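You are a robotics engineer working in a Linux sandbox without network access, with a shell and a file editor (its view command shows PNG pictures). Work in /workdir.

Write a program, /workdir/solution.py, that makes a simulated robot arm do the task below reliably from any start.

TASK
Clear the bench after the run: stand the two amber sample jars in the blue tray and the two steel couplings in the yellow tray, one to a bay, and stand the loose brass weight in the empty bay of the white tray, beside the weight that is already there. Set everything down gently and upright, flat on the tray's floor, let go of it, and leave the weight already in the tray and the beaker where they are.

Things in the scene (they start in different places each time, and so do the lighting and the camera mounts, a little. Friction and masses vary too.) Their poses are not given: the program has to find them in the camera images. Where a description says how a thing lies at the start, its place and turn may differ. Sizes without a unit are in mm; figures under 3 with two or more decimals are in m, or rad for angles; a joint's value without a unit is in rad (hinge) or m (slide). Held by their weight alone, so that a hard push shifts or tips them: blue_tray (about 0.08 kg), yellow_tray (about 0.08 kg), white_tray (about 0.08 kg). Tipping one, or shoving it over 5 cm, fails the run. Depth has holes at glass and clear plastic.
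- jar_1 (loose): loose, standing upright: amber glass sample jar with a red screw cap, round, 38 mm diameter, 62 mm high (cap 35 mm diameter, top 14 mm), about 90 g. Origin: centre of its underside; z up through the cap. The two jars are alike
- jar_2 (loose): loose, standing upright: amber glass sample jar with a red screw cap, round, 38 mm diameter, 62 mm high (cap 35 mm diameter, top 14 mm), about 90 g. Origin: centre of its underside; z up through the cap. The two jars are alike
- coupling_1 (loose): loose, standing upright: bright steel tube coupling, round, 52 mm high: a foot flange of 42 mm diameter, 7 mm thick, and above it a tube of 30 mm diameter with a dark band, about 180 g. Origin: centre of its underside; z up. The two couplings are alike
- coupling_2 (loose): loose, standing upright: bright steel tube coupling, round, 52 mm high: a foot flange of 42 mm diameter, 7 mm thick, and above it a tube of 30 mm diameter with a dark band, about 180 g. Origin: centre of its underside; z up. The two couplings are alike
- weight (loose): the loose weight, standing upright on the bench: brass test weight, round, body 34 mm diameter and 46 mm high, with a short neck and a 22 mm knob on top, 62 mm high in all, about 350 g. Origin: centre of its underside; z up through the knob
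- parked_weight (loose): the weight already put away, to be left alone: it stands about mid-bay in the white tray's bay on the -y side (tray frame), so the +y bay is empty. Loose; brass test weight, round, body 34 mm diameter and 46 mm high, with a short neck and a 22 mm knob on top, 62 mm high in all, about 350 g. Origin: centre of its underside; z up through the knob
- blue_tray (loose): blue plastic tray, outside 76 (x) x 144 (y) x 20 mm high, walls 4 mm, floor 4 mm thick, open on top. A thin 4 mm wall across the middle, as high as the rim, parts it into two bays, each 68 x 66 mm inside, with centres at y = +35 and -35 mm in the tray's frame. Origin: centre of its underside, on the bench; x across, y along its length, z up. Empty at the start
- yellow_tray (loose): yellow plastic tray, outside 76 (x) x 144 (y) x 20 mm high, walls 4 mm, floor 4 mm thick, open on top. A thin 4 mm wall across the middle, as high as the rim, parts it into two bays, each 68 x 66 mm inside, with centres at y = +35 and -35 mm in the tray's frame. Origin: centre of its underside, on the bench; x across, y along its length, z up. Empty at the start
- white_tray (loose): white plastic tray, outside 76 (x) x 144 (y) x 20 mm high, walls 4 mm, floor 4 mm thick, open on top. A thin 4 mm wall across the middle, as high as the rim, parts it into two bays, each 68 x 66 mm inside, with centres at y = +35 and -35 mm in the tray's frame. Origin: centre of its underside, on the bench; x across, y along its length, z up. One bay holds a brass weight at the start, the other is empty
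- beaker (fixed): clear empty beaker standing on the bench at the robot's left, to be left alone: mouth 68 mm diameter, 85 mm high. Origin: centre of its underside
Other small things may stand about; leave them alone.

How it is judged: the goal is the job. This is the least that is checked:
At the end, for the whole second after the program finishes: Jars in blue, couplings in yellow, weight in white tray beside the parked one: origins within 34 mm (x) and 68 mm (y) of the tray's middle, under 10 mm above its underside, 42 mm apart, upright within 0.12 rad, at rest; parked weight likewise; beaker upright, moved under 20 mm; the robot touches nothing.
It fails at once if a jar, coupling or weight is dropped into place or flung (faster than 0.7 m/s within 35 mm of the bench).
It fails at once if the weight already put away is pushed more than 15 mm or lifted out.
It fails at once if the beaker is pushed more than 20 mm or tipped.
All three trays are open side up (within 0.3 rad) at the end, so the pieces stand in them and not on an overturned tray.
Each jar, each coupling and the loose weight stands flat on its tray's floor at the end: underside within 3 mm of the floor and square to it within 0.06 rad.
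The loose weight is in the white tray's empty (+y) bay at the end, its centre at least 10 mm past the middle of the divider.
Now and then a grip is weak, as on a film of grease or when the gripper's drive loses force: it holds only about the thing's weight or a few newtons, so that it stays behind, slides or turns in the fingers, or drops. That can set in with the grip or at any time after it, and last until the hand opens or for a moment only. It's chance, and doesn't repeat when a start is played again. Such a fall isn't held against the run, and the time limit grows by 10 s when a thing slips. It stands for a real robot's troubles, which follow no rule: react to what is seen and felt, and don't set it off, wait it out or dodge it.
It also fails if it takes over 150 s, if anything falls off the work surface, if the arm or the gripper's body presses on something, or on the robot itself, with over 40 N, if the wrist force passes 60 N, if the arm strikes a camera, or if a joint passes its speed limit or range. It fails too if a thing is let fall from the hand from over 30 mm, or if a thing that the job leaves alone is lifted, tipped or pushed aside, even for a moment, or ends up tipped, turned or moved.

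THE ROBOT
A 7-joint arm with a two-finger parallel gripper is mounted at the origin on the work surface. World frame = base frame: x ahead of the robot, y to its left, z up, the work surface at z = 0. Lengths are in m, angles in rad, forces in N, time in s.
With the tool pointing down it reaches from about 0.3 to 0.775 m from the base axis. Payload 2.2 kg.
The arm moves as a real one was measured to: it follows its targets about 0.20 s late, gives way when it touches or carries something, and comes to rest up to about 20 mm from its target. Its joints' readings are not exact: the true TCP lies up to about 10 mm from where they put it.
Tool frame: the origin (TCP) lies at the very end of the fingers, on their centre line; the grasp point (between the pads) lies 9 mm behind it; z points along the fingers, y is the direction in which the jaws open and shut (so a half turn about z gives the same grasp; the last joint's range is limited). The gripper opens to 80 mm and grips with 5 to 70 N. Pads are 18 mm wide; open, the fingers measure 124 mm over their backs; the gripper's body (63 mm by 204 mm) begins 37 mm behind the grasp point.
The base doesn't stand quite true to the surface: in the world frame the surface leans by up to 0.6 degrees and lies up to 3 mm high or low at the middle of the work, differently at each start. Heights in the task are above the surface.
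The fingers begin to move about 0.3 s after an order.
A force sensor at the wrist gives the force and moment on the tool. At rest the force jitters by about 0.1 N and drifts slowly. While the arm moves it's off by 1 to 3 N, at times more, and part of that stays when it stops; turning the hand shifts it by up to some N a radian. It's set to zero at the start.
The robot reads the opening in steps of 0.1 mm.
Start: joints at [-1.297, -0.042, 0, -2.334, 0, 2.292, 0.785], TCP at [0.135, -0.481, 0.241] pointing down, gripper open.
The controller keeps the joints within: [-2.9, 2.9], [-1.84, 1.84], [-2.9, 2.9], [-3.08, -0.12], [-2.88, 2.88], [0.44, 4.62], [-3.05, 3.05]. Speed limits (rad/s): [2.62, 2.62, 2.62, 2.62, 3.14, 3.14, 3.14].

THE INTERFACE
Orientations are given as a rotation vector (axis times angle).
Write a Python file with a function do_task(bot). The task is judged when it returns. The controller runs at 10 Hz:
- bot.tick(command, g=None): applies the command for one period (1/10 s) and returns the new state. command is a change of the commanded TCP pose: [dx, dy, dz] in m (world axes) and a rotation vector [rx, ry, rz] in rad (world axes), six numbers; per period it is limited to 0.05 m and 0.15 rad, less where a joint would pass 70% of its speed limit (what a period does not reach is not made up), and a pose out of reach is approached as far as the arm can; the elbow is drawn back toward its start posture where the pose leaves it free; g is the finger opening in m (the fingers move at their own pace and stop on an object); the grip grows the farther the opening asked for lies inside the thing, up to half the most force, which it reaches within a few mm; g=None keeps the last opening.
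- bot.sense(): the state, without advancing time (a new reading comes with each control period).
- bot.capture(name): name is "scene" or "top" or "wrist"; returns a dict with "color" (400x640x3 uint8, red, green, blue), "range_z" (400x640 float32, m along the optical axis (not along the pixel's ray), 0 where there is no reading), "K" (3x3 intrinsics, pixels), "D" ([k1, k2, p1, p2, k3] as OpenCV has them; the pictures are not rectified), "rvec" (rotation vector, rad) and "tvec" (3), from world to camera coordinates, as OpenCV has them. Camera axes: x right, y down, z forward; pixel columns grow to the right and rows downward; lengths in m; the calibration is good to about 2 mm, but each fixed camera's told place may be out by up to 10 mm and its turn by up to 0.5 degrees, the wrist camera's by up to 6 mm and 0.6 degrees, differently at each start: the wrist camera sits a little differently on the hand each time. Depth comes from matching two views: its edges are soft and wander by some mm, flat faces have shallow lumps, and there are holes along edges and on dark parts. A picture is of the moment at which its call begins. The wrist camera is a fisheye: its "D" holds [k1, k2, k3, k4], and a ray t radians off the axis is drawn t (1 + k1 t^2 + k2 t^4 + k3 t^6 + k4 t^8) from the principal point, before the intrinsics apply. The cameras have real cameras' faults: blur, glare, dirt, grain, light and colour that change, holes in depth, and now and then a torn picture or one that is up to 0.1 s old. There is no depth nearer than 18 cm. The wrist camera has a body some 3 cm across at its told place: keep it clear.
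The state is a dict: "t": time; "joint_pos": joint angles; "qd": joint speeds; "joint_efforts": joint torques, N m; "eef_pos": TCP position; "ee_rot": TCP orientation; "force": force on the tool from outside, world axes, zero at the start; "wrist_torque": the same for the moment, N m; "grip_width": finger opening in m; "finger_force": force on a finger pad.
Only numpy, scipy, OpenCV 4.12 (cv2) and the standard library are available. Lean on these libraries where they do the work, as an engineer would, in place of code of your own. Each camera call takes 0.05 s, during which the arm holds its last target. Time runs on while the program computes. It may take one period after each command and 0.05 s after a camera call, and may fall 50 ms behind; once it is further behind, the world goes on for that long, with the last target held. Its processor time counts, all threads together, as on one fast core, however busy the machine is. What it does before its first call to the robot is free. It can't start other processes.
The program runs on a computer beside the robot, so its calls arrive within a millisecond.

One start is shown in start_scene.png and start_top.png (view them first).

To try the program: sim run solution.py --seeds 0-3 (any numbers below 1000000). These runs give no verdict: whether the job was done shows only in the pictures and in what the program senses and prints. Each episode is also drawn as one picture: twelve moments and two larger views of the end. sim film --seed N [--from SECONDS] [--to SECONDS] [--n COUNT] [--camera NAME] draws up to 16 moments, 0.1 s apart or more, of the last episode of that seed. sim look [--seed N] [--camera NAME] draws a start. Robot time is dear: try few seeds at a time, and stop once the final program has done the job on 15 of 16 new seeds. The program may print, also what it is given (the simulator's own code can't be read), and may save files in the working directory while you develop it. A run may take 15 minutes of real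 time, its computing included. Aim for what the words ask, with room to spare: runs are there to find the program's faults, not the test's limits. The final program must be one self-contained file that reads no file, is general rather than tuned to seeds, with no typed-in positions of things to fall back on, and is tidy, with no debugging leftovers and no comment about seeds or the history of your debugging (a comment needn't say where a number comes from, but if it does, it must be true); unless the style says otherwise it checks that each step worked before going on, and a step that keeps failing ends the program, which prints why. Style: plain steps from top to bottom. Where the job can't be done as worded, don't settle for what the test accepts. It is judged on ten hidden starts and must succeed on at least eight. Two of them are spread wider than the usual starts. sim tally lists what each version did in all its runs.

```bash
cd /workdir; ls -la; sim --help; sim run --help; sim look --help; sim film --help; nproc; python3 -c "import cv2,scipy;print(cv2.__version__)"
```

View /workdir/start_scene.png

View /workdir/start_top.png

```text
total 800
drwxr-xr-x  3 agent agent   4096 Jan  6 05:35 .
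drwxr-xr-x 23 root  root    4096 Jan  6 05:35 ..
drwxr-xr-x  2 agent agent   4096 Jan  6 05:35 pics
-rw-r--r--  1 agent agent 464903 Jan  1  1970 start_scene.png
-rw-r--r--  1 agent agent 339135 Jan  1  1970 start_top.png
usage: sim [-h] {run,look,film,tally} ...

positional arguments:
  {run,look,film,tally}

options:
  -h, --help            show this help message and exit
usage: sim run [-h] [--seeds SEEDS] [--film] program

positional arguments:
  program

options:
  -h, --help     show this help message and exit
  --seeds SEEDS
  --film
usage: sim look [-h] [--seed SEED] [--camera CAMERA]

options:
  -h, --help       show this help message and exit
  --seed SEED
  --camera CAMERA
usage: sim film [-h] [--seed SEED] [--from START] [--to STOP] [--n N]
                [--camera CAMERA]

options:
  -h, --help       show this help message and exit
  --seed SEED
  --from START
  --to STOP
  --n N
  --camera CAMERA
4
4.12.0
```

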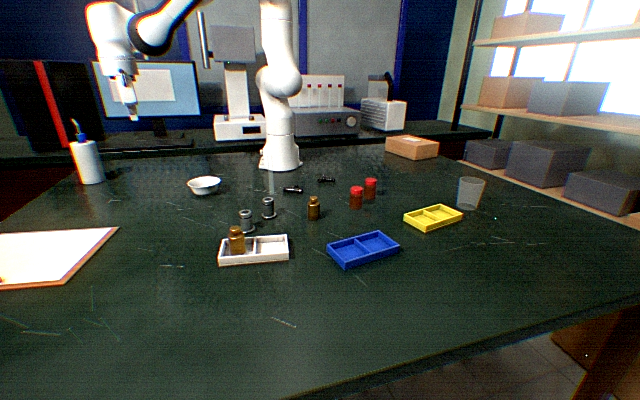

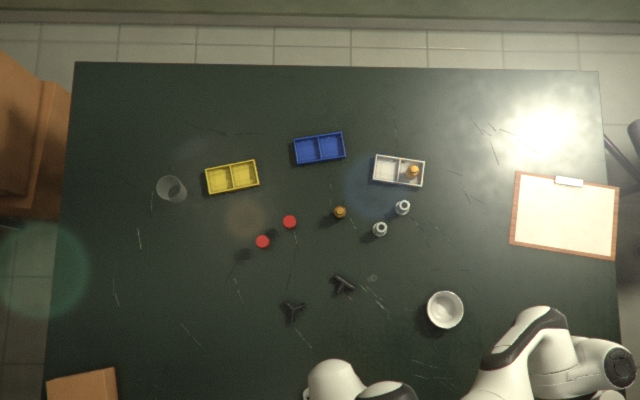

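```bash
cd /workdir; mkdir -p data; cat > probe.py <<'E'
import numpy as np, pickle, time
from scipy.spatial.transform import Rotation as R
def do_task(bot):
    out={}
    s=bot.sense(); print(s)
    out['s0']=s
    for n in ['top','scene','wrist']:
        out[n]=[bot.capture(n) for _ in range(3)]
        c=out[n][0]; print(n,c['K'],c['D'],c['rvec'],c['tvec'])
    p=np.array(s['eef_pos']); r=R.from_rotvec(s['ee_rot'])
    log=[]
    def go(q,yaw):
        nonlocal p,r
        rt=R.from_euler('z',yaw)*R.from_euler('x',np.pi)
        d=np.array(q)-p; w=(rt*r.inv()).as_rotvec()
        n=int(max(np.linalg.norm(d)/.025,np.linalg.norm(w)/.08,5))+1
        u=np.diff((1-np.cos(np.linspace(0,np.pi,n+1)))/2)
        for k in u:
            st=bot.tick(np.r_[d*k,w*k]); p=p+d*k; log.append((p.copy(),st))
        r=rt
        for i in range(12):
            st=bot.tick(np.zeros(6)); log.append((p.copy(),st))
        print(q,np.round(st['eef_pos']-p,4),np.round((R.from_rotvec(st['ee_rot'])*r.inv()).as_rotvec(),4),np.round(st['force'],2),np.round(st['joint_pos'],2))
        return st
    out['views']=[]
    for q,y in [([.35,-.3,.3],-.6),([.45,-.1,.28],0),([.45,.1,.28],0),([.55,.1,.2],0),([.55,-.1,.2],0),([.5,0,.2],1.),([.5,0,.2],-1.),([.5,0,.13],0)]:
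        st=go(q,y); out['views'].append((st,bot.capture('wrist'),bot.capture('top'),bot.capture('scene')))
    out['log']=log
    pickle.dump(out,open('data/probe_%d.pkl'%int(time.time()*1000),'wb'))
E
sim run probe.py --seeds 0-1; ls data pics
```

```text
seed 0: ran (22.3 s, 0.05 s of it while the program computed)
  peaks (forces smoothed over 0.04 s; joint_speed as a share of its limit): {'wrist_N': 1.86, 'joint_speed': 0.38}
  printed:
    {'t': 0.0, 'joint_pos': array([-1.29710820e+00, -3.29574485e-02,  1.15973889e-04, -2.33554106e+00,
           -1.27326681e-07,  2.29194887e+00,  7.85415680e-01]), 'qd': array([-0.00214794, -0.00115921, -0.00205776, -0.00098999,  0.00112179,
            0.00307282,  0.00055833]), 'joint_efforts': array([ -0.06992632, -28.0740151 ,  -0.05590419,  21.71432446,
             0.46483181,   2.59242206,   0.09682995]), 'eef_pos': array([ 0.1347978 , -0.47995163,  0.23621295]), 'ee_rot': array([-2.49867059,  1.89361452,  0.01329038]), 'force': array([0., 0., 0.]), 'wrist_torque': array([-0.0036084 , -0.00233405, -0.00542761]), 'finger_force': 0.0, 'grip_width': 0.080465}
    top [[504.22222222   0.         333.5       ]
     [  0.         504.22222222 211.38888889]
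     [  0.           0.           1.        ]] [-0.0024  0.      0.      0.      0.    ] [ 2.12007334 -2.1425733   0.17640628] [0.02086159 0.50022507 1.35550756]
    scene [[291.72777778   0.         318.5       ]
     [  0.         291.72777778 200.09444444]
     [  0.           0.           1.        ]] [0. 0. 0. 0. 0.] [ 1.69994659  1.23429163 -0.76742051] [-0.18244591 -0.16044039  1.24478583]
    wrist [[419.3   0.  319.5]
     [  0.  419.  199.5]
     [  0.    0.    1. ]] [-0.012  0.     0.     0.   ] [-0.41624047  3.01721783  0.54521054] [0.0200916  0.42201972 0.50726004]
    [0.35, -0.3, 0.3] [ 0.0003 -0.0011 -0.0049] [-0.005  -0.0038 -0.0121] [-1.57 -0.4  -0.28] [-0.88 -0.23  0.17 -2.39  0.05  2.17  0.65]
    [0.45, -0.1, 0.28] [-0.0041  0.0005  0.0006] [ 0.011   0.0119 -0.0138] [-2.67 -1.07 -0.32] [-0.44 -0.22  0.21 -2.41  0.07  2.18  0.53]
    [0.45, 0.1, 0.28] [-0.0041 -0.0024 -0.0013] [0.0082 0.0149 0.0056] [-2.19 -0.99 -0.03] [-0.05 -0.22  0.25 -2.42  0.08  2.19  0.93]
    [0.55, 0.1, 0.2] [-0.0042 -0.0027 -0.0039] [0.007  0.0097 0.0062] [-2.59 -1.26  0.06] [ 0.05  0.18  0.13 -2.17 -0.02  2.35  0.97]
    [0.55, -0.1, 0.2] [-0.0044 -0.0025 -0.0038] [-0.0112  0.0097 -0.009 ] [-2.47 -0.92 -0.19] [-0.14  0.18 -0.04 -2.17 -0.01  2.35  0.62]
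    [0.5, 0, 0.2] [ 0.0024 -0.0028 -0.004 ] [-0.0007  0.0251 -0.0115] [-2.29 -3.03 -0.  ] [-0.08  0.05  0.08 -2.34 -0.01  2.37 -0.2 ]
    [0.5, 0, 0.2] [ 0.0025 -0.0022 -0.0044] [-0.0022  0.0211  0.0084] [-0.73 -0.19 -0.19] [-0.03  0.05  0.03 -2.35 -0.01  2.38  1.78]
    [0.5, 0, 0.13] [-0.0025 -0.0006  0.0007] [ 0.002   0.0144 -0.0179] [-2.23 -0.89  0.18] [-0.03  0.17  0.03 -2.4  -0.01  2.56  0.81]
seed 1: ran (22.22 s, 0.07 s of it while the program computed)
  peaks (forces smoothed over 0.04 s; joint_speed as a share of its limit): {'wrist_N': 2.09, 'joint_speed': 0.38}
  printed:
    {'t': 0.0, 'joint_pos': array([-1.29709818e+00, -3.29564232e-02,  1.01863706e-04, -2.33555225e+00,
            2.73120909e-06,  2.29197493e+00,  7.85395956e-01]), 'qd': array([-0.00179093, -0.0007318 ,  0.00220106,  0.00114143,  0.00131162,
            0.00159945,  0.00072942]), 'joint_efforts': array([  0.19409368, -28.11909907,   0.22490332,  21.71424789,
             0.49126545,   2.59841858,   0.09627993]), 'eef_pos': array([ 0.13479644, -0.47995304,  0.2362099 ]), 'ee_rot': array([-2.4986886 ,  1.89360114,  0.01327052]), 'force': array([0., 0., 0.]), 'wrist_torque': array([ 0.00535602, -0.01225432,  0.00362557]), 'finger_force': 0.0, 'grip_width': 0.080465}
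    top [[504.22222222   0.         333.5       ]
     [  0.         504.22222222 211.38888889]
     [  0.           0.           1.        ]] [-0.0024  0.      0.      0.      0.    ] [ 2.10939049 -2.1528626   0.17386672] [0.04723987 0.49049745 1.37457852]
    scene [[291.72777778   0.         318.5       ]
     [  0.         291.72777778 200.09444444]
     [  0.           0.           1.        ]] [0. 0. 0. 0. 0.] [ 1.68207781  1.17530297 -0.77345087] [-0.20587806 -0.1512427   1.23796785]
    wrist [[419.3   0.  319.5]
     [  0.  419.  199.5]
     [  0.    0.    1. ]] [-0.012  0.     0.     0.   ] [-0.41624     3.01722253  0.5451945 ] [0.02009172 0.42202251 0.5072644 ]
    [0.35, -0.3, 0.3] [ 0.0003 -0.0011 -0.0049] [-0.005  -0.0038 -0.0121] [ 0.58  1.11 -0.14] [-0.88 -0.23  0.17 -2.39  0.05  2.17  0.65]
    [0.45, -0.1, 0.28] [-0.0041  0.0005  0.0006] [ 0.011   0.012  -0.0139] [0.58 1.92 0.04] [-0.44 -0.22  0.21 -2.41  0.07  2.18  0.53]
    [0.45, 0.1, 0.28] [-0.0038 -0.0023 -0.0014] [0.0085 0.015  0.0056] [ 0.42  1.61 -0.06] [-0.05 -0.22  0.26 -2.42  0.08  2.19  0.93]
    [0.55, 0.1, 0.2] [-0.0042 -0.0027 -0.0039] [0.0069 0.0097 0.0062] [0.5  1.8  0.12] [ 0.04  0.18  0.13 -2.17 -0.02  2.35  0.97]
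    [0.55, -0.1, 0.2] [-0.0044 -0.0026 -0.0038] [-0.0112  0.0098 -0.0092] [ 0.82  1.54 -0.06] [-0.14  0.18 -0.04 -2.17 -0.01  2.35  0.62]
    [0.5, 0, 0.2] [ 0.0024 -0.0028 -0.004 ] [-0.0011  0.0251 -0.0114] [-0.45  2.84 -0.03] [-0.08  0.05  0.08 -2.34 -0.01  2.37 -0.2 ]
    [0.5, 0, 0.2] [ 0.0025 -0.0022 -0.0043] [-0.0023  0.0211  0.0084] [0.46 0.57 0.07] [-0.03  0.05  0.03 -2.35 -0.01  2.38  1.78]
    [0.5, 0, 0.13] [-0.0025 -0.0006  0.0007] [ 0.0019  0.0144 -0.018 ] [0.55 1.56 0.03] [-0.03  0.17  0.03 -2.4  -0.01  2.56  0.81]
seed 0 drawn, picture: /workdir/pics/film_2_0.png
seed 1 drawn, picture: /workdir/pics/film_2_1.png
2 run
data:
probe_1799214958665.pkl
probe_1799214958775.pkl

pics:
film_2_0.png
film_2_1.png
```

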